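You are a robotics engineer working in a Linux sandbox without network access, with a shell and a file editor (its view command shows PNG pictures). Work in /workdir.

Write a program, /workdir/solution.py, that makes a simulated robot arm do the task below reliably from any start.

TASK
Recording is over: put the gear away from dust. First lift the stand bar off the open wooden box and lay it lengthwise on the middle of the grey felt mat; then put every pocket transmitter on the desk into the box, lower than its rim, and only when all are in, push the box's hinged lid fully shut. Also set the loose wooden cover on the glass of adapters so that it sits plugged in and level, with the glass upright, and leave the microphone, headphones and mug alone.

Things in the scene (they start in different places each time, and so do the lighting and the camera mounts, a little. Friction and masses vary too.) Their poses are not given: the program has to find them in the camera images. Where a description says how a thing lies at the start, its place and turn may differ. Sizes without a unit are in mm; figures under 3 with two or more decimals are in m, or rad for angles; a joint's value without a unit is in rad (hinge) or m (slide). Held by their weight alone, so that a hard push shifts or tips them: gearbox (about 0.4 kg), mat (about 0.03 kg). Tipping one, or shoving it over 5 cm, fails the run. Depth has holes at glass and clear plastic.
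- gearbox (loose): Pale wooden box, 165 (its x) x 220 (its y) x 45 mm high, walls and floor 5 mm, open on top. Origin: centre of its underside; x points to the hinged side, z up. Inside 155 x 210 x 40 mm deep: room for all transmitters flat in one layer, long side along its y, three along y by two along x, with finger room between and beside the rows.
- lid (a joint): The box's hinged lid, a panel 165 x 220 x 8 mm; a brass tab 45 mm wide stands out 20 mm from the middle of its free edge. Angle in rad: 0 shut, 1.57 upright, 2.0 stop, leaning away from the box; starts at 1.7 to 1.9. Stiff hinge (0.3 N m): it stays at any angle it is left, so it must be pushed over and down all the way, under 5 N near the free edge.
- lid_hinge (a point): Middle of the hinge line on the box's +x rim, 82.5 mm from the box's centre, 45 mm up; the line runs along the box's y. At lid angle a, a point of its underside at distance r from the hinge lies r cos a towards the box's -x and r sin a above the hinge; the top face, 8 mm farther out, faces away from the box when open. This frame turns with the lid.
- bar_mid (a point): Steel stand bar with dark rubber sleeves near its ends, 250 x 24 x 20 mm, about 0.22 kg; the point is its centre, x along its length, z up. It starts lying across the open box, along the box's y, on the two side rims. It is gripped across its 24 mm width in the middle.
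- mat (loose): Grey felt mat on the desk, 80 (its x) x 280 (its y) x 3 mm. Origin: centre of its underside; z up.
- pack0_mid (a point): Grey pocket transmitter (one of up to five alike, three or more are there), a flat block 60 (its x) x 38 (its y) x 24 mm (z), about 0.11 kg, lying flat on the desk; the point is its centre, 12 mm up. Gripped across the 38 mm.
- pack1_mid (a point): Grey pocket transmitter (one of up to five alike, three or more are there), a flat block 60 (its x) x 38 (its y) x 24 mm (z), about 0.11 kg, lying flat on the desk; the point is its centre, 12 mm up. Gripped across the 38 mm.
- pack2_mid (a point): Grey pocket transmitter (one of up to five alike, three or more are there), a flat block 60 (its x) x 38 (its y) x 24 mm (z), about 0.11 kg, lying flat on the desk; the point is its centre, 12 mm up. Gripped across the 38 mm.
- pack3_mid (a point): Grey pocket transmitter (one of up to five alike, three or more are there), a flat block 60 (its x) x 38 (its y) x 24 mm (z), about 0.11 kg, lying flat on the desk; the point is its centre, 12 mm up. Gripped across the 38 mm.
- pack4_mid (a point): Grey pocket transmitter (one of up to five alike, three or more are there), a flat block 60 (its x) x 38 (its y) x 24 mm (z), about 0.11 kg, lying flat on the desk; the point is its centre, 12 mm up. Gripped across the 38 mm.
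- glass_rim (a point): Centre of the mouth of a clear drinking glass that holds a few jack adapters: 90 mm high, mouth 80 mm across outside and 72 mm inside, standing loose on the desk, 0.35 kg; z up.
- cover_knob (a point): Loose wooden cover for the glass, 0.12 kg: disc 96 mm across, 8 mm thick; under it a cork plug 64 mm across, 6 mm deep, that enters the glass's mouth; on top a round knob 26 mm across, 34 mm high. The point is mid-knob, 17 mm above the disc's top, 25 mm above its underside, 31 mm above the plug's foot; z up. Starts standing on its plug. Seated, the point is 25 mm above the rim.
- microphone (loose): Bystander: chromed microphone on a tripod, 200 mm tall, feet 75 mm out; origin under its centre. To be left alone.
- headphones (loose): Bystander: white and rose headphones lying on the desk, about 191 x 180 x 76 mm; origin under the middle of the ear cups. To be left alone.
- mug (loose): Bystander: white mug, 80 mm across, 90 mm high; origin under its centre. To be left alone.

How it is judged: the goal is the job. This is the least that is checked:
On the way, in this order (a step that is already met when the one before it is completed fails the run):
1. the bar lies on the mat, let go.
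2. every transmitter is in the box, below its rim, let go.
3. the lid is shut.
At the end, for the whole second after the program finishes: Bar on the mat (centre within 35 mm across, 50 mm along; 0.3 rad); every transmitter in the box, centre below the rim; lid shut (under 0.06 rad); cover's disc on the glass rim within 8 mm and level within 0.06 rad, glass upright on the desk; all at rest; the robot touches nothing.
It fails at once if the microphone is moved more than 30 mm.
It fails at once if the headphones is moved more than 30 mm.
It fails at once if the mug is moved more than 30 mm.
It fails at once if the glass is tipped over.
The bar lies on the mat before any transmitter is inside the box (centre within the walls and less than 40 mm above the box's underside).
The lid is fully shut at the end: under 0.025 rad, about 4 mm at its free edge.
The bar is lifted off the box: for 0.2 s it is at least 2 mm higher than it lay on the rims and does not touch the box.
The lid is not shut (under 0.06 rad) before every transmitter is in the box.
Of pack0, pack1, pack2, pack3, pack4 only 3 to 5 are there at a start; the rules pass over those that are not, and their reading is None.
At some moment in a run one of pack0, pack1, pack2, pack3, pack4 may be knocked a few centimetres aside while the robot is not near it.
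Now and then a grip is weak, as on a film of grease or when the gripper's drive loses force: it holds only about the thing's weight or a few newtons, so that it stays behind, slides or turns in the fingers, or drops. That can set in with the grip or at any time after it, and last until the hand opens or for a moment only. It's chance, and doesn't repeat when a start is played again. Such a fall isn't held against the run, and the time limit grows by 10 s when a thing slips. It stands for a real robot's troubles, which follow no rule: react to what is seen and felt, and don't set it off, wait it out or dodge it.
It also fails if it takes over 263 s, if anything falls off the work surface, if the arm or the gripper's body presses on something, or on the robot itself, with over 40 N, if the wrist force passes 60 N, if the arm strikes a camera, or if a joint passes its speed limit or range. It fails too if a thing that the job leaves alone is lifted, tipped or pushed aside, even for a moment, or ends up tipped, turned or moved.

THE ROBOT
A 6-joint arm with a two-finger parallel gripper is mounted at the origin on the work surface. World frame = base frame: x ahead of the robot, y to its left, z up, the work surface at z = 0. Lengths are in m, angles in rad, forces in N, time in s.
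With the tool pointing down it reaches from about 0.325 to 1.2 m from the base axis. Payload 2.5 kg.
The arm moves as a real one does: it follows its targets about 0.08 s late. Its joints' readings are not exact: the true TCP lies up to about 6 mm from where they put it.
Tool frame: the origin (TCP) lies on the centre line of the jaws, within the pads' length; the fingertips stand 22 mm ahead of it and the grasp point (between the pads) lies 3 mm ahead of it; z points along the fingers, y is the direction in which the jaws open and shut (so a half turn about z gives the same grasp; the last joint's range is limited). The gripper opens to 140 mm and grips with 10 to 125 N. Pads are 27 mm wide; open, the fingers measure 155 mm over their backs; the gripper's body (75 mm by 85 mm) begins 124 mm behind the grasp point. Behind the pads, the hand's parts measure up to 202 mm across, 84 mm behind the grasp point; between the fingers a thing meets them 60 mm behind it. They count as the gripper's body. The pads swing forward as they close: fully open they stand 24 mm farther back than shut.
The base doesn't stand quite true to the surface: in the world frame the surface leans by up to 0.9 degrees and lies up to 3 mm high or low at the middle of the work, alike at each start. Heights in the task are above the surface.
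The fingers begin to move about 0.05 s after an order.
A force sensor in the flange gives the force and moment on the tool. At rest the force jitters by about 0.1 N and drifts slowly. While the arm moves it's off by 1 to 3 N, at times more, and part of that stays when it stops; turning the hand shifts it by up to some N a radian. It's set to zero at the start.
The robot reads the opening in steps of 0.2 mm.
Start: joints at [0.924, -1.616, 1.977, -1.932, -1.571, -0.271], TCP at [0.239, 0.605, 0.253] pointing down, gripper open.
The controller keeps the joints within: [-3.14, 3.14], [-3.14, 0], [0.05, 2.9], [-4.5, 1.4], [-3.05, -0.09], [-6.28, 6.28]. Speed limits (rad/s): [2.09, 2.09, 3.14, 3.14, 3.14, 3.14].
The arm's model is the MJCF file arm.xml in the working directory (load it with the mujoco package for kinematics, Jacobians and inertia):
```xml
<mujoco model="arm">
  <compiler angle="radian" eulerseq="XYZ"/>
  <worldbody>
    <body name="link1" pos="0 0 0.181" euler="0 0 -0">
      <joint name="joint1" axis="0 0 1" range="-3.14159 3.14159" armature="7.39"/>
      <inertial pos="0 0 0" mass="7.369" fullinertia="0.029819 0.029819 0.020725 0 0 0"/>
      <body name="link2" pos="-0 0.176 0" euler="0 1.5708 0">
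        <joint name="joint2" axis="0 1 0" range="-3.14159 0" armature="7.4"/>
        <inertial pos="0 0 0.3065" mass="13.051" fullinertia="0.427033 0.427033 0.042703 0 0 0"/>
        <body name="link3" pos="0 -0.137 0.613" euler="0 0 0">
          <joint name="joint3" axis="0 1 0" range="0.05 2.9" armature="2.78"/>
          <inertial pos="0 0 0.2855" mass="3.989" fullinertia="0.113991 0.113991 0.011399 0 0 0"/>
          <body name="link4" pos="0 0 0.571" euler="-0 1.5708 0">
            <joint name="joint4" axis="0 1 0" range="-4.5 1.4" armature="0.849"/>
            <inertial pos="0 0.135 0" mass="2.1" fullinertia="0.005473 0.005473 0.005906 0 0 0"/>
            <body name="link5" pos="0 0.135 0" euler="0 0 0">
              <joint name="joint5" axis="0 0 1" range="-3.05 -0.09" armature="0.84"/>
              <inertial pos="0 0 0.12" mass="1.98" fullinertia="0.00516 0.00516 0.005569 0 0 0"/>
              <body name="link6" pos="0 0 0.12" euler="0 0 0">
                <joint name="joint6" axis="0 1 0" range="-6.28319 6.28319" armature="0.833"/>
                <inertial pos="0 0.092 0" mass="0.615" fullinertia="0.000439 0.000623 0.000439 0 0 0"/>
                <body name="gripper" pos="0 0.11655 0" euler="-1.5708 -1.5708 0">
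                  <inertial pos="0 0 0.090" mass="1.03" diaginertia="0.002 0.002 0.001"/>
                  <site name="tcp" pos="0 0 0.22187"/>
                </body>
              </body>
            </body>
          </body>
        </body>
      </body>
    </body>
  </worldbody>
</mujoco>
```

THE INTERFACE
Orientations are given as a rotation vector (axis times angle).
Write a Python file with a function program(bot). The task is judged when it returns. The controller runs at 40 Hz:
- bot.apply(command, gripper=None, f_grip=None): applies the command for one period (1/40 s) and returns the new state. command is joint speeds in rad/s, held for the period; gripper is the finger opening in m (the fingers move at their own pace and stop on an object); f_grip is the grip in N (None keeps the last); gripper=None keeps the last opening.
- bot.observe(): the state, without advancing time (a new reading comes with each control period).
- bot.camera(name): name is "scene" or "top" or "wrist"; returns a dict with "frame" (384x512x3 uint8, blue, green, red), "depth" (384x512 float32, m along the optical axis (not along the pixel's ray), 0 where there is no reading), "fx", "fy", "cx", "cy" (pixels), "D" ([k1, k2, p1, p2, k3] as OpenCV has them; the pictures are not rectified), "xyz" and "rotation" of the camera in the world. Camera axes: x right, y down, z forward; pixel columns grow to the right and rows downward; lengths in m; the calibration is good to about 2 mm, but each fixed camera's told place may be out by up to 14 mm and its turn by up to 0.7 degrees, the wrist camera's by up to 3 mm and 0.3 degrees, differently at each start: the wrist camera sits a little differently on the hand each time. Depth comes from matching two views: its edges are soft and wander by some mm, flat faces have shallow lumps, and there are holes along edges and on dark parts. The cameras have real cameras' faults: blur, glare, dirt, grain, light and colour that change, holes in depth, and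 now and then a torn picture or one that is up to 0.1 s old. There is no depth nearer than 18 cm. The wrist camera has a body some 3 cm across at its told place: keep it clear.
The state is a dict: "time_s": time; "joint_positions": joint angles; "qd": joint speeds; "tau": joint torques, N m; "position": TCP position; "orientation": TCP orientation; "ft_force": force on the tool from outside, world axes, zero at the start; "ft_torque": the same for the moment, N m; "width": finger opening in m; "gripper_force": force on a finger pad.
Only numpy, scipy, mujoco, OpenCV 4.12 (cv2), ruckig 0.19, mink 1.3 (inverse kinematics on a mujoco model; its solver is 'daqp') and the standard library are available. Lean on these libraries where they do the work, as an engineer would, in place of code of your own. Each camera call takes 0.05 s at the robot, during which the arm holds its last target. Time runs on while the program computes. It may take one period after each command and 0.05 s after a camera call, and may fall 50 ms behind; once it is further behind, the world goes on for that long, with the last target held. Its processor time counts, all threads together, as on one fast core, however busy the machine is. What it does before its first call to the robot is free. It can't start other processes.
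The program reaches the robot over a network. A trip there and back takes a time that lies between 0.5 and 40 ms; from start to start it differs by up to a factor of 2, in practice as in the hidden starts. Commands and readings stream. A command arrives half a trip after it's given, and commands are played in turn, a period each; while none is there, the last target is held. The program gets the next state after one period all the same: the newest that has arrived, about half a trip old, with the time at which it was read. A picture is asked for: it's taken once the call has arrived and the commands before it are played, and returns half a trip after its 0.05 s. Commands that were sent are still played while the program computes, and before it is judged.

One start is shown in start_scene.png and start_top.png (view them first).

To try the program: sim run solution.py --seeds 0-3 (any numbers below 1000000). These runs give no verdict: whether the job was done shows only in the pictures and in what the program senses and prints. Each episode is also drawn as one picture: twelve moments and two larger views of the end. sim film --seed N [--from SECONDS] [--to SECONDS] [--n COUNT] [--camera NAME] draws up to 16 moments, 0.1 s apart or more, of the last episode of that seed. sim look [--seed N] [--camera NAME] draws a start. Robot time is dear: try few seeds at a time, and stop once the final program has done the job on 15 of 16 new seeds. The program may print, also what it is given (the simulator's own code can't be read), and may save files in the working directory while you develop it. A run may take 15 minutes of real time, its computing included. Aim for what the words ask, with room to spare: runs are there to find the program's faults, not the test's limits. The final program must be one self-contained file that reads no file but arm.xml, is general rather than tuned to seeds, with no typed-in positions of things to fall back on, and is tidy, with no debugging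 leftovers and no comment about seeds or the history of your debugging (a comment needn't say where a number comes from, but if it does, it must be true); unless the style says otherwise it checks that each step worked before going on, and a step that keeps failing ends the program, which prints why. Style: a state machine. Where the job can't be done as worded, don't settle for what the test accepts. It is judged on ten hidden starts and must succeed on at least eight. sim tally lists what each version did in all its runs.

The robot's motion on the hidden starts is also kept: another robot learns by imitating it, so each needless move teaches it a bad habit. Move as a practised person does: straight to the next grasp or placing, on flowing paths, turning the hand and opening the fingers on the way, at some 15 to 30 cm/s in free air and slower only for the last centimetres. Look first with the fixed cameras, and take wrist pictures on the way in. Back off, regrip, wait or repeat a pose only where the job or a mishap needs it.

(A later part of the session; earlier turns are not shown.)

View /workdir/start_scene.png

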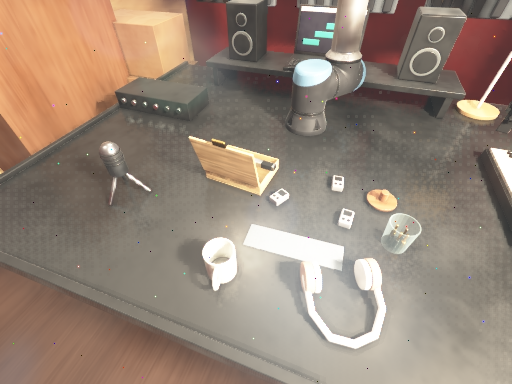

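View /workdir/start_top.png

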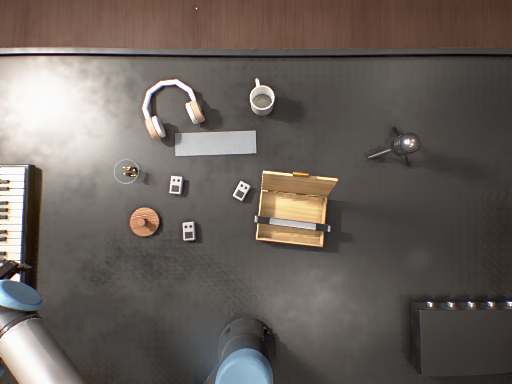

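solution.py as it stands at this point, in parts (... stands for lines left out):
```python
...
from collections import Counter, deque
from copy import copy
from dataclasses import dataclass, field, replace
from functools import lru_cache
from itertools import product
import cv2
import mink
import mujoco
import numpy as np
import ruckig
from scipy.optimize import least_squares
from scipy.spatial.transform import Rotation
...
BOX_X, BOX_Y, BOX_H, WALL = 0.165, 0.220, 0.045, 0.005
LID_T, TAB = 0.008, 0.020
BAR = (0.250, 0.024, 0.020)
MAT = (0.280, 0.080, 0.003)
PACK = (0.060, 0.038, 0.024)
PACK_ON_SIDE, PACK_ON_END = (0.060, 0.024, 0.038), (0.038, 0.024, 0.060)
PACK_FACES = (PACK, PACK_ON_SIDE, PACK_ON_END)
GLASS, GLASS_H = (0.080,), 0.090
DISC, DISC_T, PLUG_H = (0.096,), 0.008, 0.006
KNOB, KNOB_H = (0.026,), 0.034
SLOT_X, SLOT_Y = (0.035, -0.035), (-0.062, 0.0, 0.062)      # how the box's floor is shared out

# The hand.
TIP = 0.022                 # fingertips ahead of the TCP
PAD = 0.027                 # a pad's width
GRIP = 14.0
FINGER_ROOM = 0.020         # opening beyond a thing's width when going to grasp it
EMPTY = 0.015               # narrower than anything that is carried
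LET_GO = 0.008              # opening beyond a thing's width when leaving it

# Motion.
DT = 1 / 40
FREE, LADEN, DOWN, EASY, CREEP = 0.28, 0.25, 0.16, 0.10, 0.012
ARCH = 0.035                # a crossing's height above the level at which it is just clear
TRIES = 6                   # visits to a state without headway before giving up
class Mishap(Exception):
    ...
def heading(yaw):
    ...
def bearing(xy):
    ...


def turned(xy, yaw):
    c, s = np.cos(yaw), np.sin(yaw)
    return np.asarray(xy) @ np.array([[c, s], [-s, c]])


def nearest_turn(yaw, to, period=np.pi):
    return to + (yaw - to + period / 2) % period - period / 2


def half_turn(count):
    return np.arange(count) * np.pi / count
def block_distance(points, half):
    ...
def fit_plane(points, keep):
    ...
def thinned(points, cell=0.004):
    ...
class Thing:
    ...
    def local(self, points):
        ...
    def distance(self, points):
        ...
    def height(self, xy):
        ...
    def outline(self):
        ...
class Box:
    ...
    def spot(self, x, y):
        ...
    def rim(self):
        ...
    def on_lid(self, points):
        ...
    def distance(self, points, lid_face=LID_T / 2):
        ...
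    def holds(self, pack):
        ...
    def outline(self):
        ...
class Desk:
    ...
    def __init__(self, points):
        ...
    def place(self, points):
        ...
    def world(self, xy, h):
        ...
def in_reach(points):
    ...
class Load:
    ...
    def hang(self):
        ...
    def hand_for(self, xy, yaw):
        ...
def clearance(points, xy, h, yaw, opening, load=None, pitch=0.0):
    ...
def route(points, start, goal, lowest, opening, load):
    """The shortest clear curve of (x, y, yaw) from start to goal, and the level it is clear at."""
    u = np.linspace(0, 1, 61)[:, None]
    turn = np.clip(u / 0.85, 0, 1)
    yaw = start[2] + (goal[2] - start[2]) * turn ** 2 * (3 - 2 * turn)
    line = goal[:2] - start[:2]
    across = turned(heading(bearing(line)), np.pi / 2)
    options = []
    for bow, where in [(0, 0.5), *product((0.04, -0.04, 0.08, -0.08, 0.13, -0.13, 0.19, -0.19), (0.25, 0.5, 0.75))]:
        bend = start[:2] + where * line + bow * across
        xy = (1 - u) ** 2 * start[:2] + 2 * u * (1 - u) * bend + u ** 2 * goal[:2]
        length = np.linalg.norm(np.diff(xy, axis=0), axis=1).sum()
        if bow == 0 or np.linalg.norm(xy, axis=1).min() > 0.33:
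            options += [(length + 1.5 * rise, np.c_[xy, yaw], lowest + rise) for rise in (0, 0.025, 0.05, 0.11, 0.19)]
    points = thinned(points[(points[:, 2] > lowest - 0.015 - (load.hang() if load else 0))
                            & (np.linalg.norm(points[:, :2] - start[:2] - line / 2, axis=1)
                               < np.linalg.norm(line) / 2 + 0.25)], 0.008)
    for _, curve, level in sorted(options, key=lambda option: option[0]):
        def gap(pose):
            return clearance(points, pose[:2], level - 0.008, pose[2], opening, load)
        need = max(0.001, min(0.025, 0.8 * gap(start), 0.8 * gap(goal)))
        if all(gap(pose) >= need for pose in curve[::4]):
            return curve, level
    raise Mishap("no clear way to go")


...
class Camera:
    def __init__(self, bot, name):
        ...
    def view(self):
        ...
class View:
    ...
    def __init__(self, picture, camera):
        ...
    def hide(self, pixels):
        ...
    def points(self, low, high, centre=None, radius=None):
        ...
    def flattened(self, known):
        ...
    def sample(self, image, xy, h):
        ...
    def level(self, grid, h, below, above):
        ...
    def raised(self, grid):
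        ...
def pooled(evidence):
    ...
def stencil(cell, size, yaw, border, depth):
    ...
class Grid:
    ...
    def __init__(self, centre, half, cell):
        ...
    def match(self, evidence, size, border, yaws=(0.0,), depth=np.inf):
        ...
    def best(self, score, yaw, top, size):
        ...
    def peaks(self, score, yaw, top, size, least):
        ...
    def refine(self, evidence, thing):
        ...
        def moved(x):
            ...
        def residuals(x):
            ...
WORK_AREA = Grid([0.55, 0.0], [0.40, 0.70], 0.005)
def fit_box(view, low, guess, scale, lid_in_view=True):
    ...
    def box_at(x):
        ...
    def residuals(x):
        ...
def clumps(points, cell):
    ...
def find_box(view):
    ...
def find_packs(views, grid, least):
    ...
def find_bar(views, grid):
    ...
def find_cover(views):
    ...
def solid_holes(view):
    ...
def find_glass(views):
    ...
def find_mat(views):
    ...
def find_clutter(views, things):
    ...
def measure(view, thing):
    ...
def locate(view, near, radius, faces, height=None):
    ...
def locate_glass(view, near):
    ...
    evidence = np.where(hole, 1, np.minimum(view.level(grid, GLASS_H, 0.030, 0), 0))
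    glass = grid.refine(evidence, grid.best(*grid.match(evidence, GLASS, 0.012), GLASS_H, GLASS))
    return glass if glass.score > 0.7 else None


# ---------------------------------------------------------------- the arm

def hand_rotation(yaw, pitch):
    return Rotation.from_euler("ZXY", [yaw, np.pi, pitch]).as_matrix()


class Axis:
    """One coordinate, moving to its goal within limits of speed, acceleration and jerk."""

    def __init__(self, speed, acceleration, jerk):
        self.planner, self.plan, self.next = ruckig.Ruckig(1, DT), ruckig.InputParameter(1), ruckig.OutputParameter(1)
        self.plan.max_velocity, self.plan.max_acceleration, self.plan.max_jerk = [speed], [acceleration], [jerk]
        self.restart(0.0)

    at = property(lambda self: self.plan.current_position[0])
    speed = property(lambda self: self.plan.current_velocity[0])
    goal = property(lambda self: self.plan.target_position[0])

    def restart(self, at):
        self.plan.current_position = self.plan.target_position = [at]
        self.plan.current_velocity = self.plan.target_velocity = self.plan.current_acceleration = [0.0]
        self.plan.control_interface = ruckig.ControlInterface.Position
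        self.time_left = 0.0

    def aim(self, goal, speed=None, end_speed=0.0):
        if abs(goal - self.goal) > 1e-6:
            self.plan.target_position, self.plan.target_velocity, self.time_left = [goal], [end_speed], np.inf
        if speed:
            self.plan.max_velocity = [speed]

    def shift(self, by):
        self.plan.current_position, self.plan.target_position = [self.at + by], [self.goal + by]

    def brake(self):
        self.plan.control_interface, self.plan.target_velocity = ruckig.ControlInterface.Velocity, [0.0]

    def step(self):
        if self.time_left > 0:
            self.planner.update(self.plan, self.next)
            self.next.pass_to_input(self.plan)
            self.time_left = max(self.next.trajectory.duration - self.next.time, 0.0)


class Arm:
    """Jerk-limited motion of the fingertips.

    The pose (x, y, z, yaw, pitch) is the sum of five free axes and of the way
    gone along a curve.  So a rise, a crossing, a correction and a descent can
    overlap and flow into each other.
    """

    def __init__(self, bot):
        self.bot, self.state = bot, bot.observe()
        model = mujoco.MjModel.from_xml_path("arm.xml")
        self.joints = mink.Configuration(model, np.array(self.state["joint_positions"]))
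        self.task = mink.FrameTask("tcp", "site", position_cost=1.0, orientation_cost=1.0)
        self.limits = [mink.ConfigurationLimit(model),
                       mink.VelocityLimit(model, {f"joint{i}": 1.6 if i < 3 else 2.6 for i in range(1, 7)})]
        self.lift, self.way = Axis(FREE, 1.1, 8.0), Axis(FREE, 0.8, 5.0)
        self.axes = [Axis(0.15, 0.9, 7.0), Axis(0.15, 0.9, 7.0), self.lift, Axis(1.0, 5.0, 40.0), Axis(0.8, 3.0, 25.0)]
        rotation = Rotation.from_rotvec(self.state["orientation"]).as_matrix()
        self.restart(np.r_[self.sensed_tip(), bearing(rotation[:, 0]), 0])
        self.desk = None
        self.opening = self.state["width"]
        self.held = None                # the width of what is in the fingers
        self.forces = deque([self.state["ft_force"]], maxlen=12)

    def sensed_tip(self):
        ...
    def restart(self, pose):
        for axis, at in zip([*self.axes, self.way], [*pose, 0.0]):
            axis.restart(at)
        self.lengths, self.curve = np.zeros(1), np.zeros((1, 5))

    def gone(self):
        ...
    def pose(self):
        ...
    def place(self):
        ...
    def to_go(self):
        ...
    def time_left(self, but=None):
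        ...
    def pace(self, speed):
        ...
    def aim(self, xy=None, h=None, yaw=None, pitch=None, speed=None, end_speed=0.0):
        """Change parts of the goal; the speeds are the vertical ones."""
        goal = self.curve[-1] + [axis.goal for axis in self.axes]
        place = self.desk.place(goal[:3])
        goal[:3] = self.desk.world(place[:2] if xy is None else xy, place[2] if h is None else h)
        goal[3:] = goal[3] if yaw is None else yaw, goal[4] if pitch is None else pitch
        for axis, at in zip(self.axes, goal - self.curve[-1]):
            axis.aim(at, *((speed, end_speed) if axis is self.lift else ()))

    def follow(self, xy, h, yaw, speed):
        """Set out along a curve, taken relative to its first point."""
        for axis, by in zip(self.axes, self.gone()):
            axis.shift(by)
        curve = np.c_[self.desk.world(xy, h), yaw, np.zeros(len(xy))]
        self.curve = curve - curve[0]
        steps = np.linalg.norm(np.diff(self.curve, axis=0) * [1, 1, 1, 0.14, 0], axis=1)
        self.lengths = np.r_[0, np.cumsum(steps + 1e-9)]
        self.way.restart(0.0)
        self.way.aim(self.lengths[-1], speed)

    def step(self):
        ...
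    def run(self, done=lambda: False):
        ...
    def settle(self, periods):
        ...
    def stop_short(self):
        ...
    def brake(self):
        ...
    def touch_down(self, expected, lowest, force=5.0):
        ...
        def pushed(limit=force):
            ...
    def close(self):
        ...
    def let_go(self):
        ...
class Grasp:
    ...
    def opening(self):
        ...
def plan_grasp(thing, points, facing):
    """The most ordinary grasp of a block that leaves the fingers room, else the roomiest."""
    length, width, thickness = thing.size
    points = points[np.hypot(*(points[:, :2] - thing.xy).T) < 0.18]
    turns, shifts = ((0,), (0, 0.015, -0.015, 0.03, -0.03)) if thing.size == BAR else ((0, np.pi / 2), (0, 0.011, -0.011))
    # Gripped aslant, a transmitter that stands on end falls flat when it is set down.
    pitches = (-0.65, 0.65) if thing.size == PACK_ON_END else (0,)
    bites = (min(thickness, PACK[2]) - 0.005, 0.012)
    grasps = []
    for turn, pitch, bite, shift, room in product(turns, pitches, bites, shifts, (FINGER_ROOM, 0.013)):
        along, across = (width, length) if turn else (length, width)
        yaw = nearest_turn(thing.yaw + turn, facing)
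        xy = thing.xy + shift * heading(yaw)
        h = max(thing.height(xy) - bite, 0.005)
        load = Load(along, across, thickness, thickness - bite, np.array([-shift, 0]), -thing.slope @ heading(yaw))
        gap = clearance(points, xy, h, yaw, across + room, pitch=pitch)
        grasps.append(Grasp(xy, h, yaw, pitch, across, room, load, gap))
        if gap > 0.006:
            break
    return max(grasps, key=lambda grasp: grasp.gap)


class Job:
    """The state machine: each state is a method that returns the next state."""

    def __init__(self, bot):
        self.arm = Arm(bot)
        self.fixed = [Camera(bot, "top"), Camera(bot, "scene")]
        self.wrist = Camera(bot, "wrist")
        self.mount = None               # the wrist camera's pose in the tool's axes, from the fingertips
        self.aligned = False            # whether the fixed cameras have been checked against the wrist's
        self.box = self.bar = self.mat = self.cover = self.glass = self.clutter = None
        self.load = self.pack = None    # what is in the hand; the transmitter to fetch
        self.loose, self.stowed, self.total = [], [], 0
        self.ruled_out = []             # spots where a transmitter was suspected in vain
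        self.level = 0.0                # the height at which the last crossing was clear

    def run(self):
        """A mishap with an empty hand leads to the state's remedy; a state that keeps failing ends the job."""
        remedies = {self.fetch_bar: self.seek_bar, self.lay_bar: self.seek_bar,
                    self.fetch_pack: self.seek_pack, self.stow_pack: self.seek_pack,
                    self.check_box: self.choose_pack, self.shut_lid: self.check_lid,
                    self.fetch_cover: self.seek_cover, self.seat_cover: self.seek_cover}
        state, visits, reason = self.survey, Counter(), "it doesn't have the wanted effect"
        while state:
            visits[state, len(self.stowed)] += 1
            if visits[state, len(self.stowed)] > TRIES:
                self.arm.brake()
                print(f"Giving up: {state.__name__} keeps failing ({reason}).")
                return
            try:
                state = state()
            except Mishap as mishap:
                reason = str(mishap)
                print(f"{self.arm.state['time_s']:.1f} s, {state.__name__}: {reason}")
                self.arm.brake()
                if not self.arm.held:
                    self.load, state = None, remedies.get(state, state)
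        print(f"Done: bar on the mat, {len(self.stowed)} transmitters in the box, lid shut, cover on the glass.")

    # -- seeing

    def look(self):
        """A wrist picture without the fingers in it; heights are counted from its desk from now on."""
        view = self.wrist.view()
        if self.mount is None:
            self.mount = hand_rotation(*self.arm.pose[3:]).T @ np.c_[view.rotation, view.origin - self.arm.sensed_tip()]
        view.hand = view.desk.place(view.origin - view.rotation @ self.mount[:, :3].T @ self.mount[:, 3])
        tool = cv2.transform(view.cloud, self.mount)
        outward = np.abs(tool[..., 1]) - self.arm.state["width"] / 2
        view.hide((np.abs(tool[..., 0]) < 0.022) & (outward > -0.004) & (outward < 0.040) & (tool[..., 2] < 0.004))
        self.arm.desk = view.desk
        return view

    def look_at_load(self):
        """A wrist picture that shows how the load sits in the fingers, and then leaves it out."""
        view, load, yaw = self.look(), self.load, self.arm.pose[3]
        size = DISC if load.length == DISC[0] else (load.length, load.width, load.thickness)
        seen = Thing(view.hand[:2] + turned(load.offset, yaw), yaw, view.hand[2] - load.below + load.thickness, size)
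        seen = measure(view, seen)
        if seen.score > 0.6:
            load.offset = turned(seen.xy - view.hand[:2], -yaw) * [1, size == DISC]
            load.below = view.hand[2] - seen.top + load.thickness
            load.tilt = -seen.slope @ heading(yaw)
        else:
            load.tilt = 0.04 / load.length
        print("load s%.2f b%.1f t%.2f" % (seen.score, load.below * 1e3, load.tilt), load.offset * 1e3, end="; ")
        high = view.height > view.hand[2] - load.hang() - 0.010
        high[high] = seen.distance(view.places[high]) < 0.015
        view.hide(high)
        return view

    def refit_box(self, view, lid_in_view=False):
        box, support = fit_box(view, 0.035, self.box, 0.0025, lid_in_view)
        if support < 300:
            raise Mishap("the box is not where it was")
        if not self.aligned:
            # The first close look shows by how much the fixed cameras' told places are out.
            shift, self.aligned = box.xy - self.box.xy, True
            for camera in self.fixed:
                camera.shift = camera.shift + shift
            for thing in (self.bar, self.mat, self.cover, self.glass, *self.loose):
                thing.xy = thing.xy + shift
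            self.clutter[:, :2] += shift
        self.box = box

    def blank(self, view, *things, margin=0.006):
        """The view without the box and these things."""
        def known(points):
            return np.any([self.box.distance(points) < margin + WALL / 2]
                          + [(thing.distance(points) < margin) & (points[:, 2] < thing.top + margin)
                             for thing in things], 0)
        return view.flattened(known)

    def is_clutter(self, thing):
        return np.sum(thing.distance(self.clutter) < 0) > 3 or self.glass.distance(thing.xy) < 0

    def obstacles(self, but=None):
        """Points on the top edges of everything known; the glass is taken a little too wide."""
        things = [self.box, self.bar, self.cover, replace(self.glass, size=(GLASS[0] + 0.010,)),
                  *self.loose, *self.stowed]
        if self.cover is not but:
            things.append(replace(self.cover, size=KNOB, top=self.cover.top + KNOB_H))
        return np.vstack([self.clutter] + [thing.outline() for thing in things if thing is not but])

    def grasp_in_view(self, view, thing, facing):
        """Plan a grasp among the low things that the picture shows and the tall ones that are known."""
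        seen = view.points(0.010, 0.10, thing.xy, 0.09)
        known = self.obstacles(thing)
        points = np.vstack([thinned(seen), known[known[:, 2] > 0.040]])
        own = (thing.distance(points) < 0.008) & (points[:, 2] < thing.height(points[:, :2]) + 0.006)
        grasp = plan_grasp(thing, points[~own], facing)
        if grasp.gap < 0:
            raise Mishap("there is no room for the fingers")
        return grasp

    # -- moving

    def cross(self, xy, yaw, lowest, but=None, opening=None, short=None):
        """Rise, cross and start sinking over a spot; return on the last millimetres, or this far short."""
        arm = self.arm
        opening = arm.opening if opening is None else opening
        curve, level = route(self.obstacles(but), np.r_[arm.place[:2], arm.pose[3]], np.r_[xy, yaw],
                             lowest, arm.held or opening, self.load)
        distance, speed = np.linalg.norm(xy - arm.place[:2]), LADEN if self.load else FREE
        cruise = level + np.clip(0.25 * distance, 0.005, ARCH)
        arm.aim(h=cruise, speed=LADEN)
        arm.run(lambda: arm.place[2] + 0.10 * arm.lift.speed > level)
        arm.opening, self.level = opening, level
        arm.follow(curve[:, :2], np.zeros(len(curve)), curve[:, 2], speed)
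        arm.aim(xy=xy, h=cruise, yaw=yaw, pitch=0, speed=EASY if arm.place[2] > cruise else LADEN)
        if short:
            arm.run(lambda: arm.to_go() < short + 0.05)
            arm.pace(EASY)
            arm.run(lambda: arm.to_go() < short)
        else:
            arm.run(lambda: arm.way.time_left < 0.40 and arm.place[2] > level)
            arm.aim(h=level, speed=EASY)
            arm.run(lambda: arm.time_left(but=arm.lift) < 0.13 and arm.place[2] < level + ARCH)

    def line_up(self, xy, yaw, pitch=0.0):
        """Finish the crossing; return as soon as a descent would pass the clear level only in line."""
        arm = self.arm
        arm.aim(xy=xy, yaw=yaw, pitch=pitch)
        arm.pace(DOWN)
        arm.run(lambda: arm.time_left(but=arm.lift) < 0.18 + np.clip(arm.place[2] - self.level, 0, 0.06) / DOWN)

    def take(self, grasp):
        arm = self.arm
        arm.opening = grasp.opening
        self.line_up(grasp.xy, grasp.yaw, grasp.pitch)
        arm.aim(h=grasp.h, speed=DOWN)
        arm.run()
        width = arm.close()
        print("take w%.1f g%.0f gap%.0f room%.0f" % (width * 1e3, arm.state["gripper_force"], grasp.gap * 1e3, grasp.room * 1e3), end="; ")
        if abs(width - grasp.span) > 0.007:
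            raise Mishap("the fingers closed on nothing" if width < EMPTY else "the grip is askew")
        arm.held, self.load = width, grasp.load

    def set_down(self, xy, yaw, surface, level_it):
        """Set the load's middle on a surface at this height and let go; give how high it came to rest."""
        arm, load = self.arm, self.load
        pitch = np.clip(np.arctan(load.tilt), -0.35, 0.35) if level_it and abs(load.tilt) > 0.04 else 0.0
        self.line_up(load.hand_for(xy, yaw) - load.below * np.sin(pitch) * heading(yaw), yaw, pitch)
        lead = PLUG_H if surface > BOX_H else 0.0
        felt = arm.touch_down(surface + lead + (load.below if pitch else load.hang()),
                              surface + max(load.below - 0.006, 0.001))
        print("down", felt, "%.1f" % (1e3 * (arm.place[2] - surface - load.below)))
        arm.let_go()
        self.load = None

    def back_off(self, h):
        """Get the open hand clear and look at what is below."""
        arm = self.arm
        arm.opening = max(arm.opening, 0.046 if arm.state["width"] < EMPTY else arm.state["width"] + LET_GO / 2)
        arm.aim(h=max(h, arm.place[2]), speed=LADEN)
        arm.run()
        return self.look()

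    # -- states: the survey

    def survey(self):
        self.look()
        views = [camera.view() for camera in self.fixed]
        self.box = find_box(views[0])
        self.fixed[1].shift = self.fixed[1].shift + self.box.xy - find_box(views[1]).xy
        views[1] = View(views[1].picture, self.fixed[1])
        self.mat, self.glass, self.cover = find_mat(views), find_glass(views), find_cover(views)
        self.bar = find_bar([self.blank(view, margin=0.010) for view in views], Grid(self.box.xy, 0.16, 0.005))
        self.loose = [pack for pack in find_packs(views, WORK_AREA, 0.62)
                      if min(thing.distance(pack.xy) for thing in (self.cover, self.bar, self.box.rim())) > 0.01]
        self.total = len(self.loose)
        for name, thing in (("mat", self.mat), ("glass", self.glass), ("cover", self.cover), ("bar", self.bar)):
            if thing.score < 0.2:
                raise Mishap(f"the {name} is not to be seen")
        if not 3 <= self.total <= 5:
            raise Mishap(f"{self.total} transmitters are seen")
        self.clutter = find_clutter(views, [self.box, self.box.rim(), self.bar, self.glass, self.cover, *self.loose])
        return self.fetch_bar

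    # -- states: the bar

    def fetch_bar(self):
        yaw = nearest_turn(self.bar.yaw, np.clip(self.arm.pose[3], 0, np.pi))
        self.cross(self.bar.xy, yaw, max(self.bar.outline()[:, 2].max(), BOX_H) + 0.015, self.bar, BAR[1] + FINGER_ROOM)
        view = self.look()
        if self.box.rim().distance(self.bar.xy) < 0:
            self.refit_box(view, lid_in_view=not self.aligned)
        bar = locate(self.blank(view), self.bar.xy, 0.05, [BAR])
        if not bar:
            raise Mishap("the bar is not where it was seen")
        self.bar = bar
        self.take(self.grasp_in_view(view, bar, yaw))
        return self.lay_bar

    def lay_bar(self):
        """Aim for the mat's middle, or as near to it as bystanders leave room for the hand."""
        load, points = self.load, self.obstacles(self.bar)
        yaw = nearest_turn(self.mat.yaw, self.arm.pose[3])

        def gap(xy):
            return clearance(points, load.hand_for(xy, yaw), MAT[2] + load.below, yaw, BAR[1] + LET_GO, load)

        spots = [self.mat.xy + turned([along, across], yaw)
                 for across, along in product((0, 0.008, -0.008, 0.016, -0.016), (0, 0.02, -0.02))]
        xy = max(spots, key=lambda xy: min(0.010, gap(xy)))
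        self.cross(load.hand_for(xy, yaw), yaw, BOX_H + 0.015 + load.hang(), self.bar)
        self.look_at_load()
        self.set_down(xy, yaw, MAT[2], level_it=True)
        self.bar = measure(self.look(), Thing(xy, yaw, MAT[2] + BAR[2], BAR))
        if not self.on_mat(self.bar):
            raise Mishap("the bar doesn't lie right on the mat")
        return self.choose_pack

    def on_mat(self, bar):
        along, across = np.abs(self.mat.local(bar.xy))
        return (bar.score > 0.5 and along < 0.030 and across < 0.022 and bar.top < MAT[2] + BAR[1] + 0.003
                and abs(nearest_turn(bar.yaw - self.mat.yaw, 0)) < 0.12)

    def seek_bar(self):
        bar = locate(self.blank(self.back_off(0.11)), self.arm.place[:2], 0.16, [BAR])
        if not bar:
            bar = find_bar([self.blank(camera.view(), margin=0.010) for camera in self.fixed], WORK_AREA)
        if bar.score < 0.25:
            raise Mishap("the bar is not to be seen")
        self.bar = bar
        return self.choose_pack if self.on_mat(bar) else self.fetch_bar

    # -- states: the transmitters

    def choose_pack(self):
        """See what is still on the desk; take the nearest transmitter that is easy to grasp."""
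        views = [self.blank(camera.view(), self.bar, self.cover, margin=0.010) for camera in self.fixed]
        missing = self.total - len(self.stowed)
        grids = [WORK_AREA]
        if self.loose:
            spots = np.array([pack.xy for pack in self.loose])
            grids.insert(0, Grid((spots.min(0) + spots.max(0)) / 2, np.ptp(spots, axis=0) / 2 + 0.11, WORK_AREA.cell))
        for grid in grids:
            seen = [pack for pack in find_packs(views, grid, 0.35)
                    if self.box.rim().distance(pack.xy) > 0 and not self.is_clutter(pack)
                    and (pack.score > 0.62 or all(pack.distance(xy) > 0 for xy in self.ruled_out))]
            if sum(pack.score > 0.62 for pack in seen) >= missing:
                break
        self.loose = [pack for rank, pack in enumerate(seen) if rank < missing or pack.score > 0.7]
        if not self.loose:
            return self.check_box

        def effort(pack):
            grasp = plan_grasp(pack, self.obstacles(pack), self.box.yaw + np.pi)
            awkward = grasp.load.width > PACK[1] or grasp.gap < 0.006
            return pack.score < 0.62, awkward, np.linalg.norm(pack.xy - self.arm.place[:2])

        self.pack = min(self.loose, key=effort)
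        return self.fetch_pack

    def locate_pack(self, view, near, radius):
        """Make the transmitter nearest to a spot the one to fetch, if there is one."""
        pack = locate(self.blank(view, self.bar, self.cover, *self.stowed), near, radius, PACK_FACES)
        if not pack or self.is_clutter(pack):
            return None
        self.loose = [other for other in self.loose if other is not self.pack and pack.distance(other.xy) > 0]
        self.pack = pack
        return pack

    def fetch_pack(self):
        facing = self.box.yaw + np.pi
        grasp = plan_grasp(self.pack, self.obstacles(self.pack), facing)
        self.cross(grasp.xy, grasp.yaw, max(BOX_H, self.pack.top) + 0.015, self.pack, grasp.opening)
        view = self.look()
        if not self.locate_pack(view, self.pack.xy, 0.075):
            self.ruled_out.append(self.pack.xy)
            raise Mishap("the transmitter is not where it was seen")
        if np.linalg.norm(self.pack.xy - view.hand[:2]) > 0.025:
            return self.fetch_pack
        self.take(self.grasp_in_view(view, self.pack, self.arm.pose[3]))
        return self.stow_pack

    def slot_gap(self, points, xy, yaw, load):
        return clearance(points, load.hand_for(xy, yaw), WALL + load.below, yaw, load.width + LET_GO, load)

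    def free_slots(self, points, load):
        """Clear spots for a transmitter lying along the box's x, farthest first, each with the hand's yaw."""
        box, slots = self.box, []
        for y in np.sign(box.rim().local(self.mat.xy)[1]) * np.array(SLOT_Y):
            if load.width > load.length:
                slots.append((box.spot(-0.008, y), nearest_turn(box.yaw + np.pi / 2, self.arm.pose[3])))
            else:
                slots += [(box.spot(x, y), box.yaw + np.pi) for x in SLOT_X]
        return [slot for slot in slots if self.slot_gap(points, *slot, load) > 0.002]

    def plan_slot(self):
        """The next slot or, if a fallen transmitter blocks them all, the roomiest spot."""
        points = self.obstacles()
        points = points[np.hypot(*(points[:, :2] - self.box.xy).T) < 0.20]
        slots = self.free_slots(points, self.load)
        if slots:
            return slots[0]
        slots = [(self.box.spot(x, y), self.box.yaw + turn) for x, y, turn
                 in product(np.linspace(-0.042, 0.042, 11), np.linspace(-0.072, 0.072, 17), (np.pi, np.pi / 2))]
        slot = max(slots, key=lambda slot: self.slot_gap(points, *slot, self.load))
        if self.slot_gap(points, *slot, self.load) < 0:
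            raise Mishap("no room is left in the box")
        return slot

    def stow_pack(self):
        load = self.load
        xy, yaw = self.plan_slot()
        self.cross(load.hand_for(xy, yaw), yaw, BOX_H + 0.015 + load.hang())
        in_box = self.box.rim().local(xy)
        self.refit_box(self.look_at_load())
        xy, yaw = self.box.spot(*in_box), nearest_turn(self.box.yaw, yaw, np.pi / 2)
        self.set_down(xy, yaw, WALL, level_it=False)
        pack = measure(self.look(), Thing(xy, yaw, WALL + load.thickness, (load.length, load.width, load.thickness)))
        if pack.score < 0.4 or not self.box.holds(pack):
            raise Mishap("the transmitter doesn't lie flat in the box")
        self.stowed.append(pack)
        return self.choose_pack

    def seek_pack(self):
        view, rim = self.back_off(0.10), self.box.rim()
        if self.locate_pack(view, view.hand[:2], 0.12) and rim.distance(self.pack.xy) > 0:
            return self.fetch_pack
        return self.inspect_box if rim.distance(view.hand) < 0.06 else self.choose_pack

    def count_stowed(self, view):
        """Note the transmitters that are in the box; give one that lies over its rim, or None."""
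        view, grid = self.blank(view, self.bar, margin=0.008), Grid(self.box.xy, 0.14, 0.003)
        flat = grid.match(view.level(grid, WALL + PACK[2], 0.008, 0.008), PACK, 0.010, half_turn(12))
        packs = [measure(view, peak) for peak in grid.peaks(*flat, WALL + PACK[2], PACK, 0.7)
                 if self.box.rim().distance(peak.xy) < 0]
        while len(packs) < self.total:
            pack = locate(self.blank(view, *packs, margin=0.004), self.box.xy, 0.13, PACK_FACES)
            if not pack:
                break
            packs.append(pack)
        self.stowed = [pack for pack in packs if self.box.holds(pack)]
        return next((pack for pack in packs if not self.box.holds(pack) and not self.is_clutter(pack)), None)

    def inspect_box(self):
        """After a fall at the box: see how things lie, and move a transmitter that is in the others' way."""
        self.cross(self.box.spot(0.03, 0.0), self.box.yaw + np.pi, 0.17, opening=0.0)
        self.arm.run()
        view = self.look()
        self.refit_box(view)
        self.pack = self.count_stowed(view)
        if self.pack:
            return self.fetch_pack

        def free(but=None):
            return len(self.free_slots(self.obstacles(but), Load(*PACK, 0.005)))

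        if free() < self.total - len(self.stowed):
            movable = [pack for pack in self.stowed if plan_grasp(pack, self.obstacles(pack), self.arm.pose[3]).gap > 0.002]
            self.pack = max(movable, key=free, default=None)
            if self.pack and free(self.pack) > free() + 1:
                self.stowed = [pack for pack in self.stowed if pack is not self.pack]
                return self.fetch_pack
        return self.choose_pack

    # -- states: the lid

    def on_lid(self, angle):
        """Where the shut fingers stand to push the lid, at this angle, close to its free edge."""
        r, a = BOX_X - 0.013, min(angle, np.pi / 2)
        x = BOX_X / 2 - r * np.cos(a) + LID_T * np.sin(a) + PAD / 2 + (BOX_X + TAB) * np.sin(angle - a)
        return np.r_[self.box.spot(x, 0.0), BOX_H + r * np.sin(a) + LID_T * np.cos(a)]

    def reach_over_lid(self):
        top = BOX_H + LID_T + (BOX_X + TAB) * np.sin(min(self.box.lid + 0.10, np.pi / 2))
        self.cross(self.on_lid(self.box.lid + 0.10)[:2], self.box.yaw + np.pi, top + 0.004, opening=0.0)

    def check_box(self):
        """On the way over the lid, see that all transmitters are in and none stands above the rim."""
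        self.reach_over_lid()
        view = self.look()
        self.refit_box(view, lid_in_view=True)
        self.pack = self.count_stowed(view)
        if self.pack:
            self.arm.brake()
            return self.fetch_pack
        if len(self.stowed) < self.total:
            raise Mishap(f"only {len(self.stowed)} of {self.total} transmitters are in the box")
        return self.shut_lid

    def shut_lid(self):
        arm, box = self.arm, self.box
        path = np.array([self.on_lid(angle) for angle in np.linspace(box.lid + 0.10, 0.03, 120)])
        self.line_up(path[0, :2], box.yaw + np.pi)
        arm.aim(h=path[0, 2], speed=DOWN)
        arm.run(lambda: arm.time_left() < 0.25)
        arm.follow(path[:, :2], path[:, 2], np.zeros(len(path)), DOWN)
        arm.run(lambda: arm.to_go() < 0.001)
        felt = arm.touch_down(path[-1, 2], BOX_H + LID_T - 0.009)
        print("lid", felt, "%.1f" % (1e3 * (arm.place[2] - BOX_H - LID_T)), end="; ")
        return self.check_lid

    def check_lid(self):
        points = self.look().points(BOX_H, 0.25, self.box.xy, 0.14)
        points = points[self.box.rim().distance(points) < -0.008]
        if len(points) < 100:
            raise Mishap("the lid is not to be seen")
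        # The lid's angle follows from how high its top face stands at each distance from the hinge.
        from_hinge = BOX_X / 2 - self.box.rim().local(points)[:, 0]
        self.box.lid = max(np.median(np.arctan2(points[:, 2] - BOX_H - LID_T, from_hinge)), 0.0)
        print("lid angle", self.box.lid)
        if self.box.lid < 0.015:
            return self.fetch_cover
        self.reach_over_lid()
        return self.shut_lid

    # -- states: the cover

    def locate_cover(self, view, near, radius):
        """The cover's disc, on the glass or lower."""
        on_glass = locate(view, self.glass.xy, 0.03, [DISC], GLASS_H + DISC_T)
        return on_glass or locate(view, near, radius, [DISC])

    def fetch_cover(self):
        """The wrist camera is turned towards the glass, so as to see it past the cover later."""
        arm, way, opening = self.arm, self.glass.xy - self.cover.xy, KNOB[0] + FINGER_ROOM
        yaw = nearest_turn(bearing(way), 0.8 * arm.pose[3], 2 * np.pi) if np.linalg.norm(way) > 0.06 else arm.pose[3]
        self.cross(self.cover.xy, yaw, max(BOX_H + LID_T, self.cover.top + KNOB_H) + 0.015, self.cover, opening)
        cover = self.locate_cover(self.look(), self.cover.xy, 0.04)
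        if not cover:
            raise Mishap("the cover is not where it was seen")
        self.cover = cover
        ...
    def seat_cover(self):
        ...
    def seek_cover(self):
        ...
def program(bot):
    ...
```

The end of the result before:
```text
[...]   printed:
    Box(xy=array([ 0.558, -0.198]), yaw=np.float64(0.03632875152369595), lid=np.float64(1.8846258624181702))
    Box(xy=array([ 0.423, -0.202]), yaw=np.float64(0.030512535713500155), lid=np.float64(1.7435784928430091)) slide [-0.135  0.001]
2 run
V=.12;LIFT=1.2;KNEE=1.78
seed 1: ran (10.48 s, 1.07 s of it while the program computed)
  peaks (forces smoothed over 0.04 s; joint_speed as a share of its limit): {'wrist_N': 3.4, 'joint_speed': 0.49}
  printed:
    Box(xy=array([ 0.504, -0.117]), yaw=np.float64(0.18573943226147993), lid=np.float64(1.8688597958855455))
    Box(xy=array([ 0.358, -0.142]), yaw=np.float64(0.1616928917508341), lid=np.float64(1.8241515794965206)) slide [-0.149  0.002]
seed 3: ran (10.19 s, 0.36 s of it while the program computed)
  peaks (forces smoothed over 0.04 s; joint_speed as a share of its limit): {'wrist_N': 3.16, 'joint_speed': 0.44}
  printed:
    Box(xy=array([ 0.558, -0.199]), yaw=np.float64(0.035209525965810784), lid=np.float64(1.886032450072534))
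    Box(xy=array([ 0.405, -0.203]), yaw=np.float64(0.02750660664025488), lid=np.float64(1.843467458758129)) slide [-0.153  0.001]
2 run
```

```bash
cd /workdir; cat > /tmp/e.py <<'E'
exec(open('dev/ed.py').read())
rep('''def hand_rotation(yaw, pitch):
    return Rotation.from_euler("ZXY", [yaw, np.pi, pitch]).as_matrix()''','''def hand_rotation(yaw, pitch, roll):
    """Pitch leans the hand away from its x axis; roll leans it to the right of it."""
    return Rotation.from_euler("ZXY", [yaw, np.pi + roll, pitch]).as_matrix()''')
rep("(x, y, z, yaw, pitch) is the sum of five free axes","(x, y, z, yaw, pitch, roll) is the sum of six free axes")
rep("self.lift, Axis(1.0, 5.0, 40.0), Axis(0.8, 3.0, 25.0)]","self.lift,\n                     Axis(1.0, 5.0, 40.0), Axis(0.8, 3.0, 25.0), Axis(0.8, 3.0, 25.0)]")
rep("bearing(rotation[:, 0]), 0])","bearing(rotation[:, 0]), 0, 0])")
rep("np.zeros((1, 5))","np.zeros((1, 6))")
rep("goal[3:] = goal[3] if yaw is None else yaw, goal[4] if pitch is None else pitch","goal[3:] = goal[3] if yaw is None else yaw, goal[4] if pitch is None else pitch, 0.0")
between("    def follow(self","        self.lengths = np.r_",'''    def follow(self, xy, speed, h=0.0, yaw=0.0, roll=0.0):
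        """Set out along a curve, taken relative to its first point."""
        for axis, by in zip(self.axes, self.gone()):
            axis.shift(by)
        h, *turns = np.broadcast_arrays(h, yaw, 0.0, roll, xy[:, 0])[:4]
        curve = np.column_stack([self.desk.world(xy, h), *turns])
        self.curve = curve - curve[0]
        steps = np.linalg.norm(np.diff(self.curve, axis=0) * [1, 1, 1, 0.14, 0.14, 0.14], axis=1)
''')
rep("arm.follow(curve[:, :2], np.zeros(len(curve)), curve[:, 2], speed)","arm.follow(curve[:, :2], speed, yaw=curve[:, 2])")
rep("PAD = 0.027                 # a pad's width\n","")
rep('''def nearest_turn(''','''def ease(value, start, end):
    """Rises smoothly from 0 to 1 as the value goes from start to end."""
    u = np.clip((value - start) / (end - start), 0, 1)
    return u * u * (3 - 2 * u)


def nearest_turn(''')
rep('''    turn = np.clip(u / 0.85, 0, 1)
    yaw = start[2] + (goal[2] - start[2]) * turn ** 2 * (3 - 2 * turn)
''','''    yaw = start[2] + (goal[2] - start[2]) * ease(u, 0, 0.85)
''')
rep('''class Job:
''','''def lid_stroke(box):
    """Spots, heights, rolls and openings of the hand that take the lid from where it is to almost shut.

    A plain push on the leaning lid would drag the box across the desk.  So the
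    fingers straddle its free edge, beside the tab, and turn it between them
    until it is well past upright; from there the rear finger alone pushes it
    down.  All the while they slide a little towards the hinge, which presses
    the box onto the desk.
    """
    over = 1.2
    lid = np.linspace(box.lid if box.lid > over else box.lid + 0.05, 0.04, 150)
    lean = (np.pi / 2 - over) * ease(lid, max(box.lid, np.pi / 2), over) * ease(lid, 0.2, over) * (box.lid > over)
    hand = np.pi / 2 - lean
    skew, bite = lid - hand, np.interp(lid, [0.7, 1.9], [0.044, 0.028])
    straddle = np.maximum(skew, 0)
    opening = ((LID_T + bite * np.sin(straddle)) / np.cos(straddle) + 0.002
               + 0.055 * ease(skew, 0, -0.7))
    # In the plane across the hinge: towards the box's middle, and up.
    rear_tip = (BOX_X * heading(lid) + LID_T * heading(lid + np.pi / 2) - bite * heading(lid - straddle))
    pads_back = (opening - 0.010) ** 2 / 0.8
    inward, up = rear_tip - opening / 2 * heading(hand + np.pi / 2) - pads_back * heading(hand)
    return box.spot(BOX_X / 2 - inward, np.full(len(lid), -0.047)), BOX_H + up, -lean, opening


class Job:
''')
between("    def on_lid(self, angle)","    def check_box",'''    def reach_over_lid(self):
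        xy, _, _, opening = lid_stroke(self.box)
        top = BOX_H + LID_T + (BOX_X + TAB) * np.sin(min(self.box.lid, np.pi / 2))
        self.cross(xy[0], self.box.yaw + np.pi / 2, top + 0.004, opening=opening[0] + FINGER_ROOM)

''')
rep("        self.refit_box(view, lid_in_view=True)\n        self.pack = self.count","        self.refit_box(view)\n        self.pack = self.count")
rep("self.refit_box(view, lid_in_view=not self.aligned)","self.refit_box(view, lid_in_view=True)")
between("    def shut_lid(self)","    # -- states: the cover",'''    def shut_lid(self):
        arm = self.arm
        xy, h, roll, opening = lid_stroke(self.box)
        self.line_up(xy[0], self.box.yaw + np.pi / 2)
        arm.aim(h=h[0], speed=DOWN)
        arm.run(lambda: arm.time_left() < 0.12)
        arm.follow(xy, DOWN, h=h, roll=roll)

        def keep_fingers_in_step():
            arm.opening = np.interp(arm.way.at, arm.lengths, opening)
            return arm.to_go() < 0.001

        arm.run(keep_fingers_in_step)
        felt = arm.touch_down(h[-1], h[-1] - 0.014)
        print("lid", felt, "%.1f" % (1e3 * (arm.place[2] - BOX_H - LID_T)), end="; ")
        return self.check_lid

    def check_lid(self):
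        """The lid's angle follows from how high its top face stands at each distance from the hinge."""
        view, rim = self.look(), self.box.rim()
        points = view.points(BOX_H, 0.25, rim.xy, 0.14)
        points = points[rim.distance(points) < -0.008]
        angles = np.arctan2(points[:, 2] - BOX_H - LID_T, BOX_X / 2 - rim.local(points)[:, 0])
        print("lid angle %.4f" % np.median(angles), len(points), "slide", rim.local(fit_box(view, 0.035, replace(self.box, lid=0.0), 0.0025, False)[0].xy) * 1e3)
        if len(points) < 2000 or np.median(angles) > 0.015:
            raise Mishap("the lid is not shut")
        self.box.lid = 0.0
        return self.fetch_cover

    def seek_lid(self):
        view = self.back_off(0.25)
        fits = [fit_box(view, 0.035, replace(self.box, lid=lid), 0.004) for lid in np.linspace(0, 1.9, 9)]
        self.box = max(fits, key=lambda fit: fit[1])[0]
        self.reach_over_lid()
        return self.shut_lid

''')
rep("self.shut_lid: self.check_lid,","self.shut_lid: self.seek_lid, self.check_lid: self.seek_lid,")
save()
E
python /tmp/e.py; cat > dev/exp2_tail.py <<'E'
np.set_printoptions(precision=3,suppress=True,linewidth=200)
def program(bot):
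    cv2.setNumThreads(1)
    j=Job(bot); a=j.arm; j.survey()
    j.cross(j.bar.xy,j.box.yaw+np.pi/2,.08,j.bar,.044); j.refit_box(j.look(),True); print(j.box)
    j.reach_over_lid(); j.refit_box(j.look()); b=j.box; print(b)
    xy,h,roll,opening=[v[:90] for v in lid_stroke(b)]
    j.line_up(xy[0],b.yaw+np.pi/2); a.aim(h=h[0],speed=DOWN); a.run(lambda:a.time_left()<.12); a.follow(xy,DOWN,h=h,roll=roll); F=[]; f0=a.state['ft_force']
    def k():
        a.opening=np.interp(a.way.at,a.lengths,opening); F.append([*(a.state['ft_force']-f0),a.state['width']*1e3,a.opening*1e3,a.state['gripper_force']])
    a.run(k); print(np.array(F)[::3].T.round(1))
    a.aim(h=.26,speed=.2); a.run(); v=j.look()
    fits = [fit_box(v, 0.035, replace(b, lid=lid), 0.004) for lid in np.linspace(0, 1.9, 9)]
    n=max(fits,key=lambda f:f[1])[0]; print(n,'slide',b.rim().local(n.xy))
E
python -c "
from solution import *
print(hand_rotation(np.pi/2,0,-.3)[:,2],hand_rotation(0,.3,0)[:,2])"
cat solution.py dev/exp2_tail.py > dev/exp2.py
```

```text
[ 2.95520207e-01 -5.55111512e-17 -9.55336489e-01] [ 2.95520207e-01 -1.16994977e-16 -9.55336489e-01]
```

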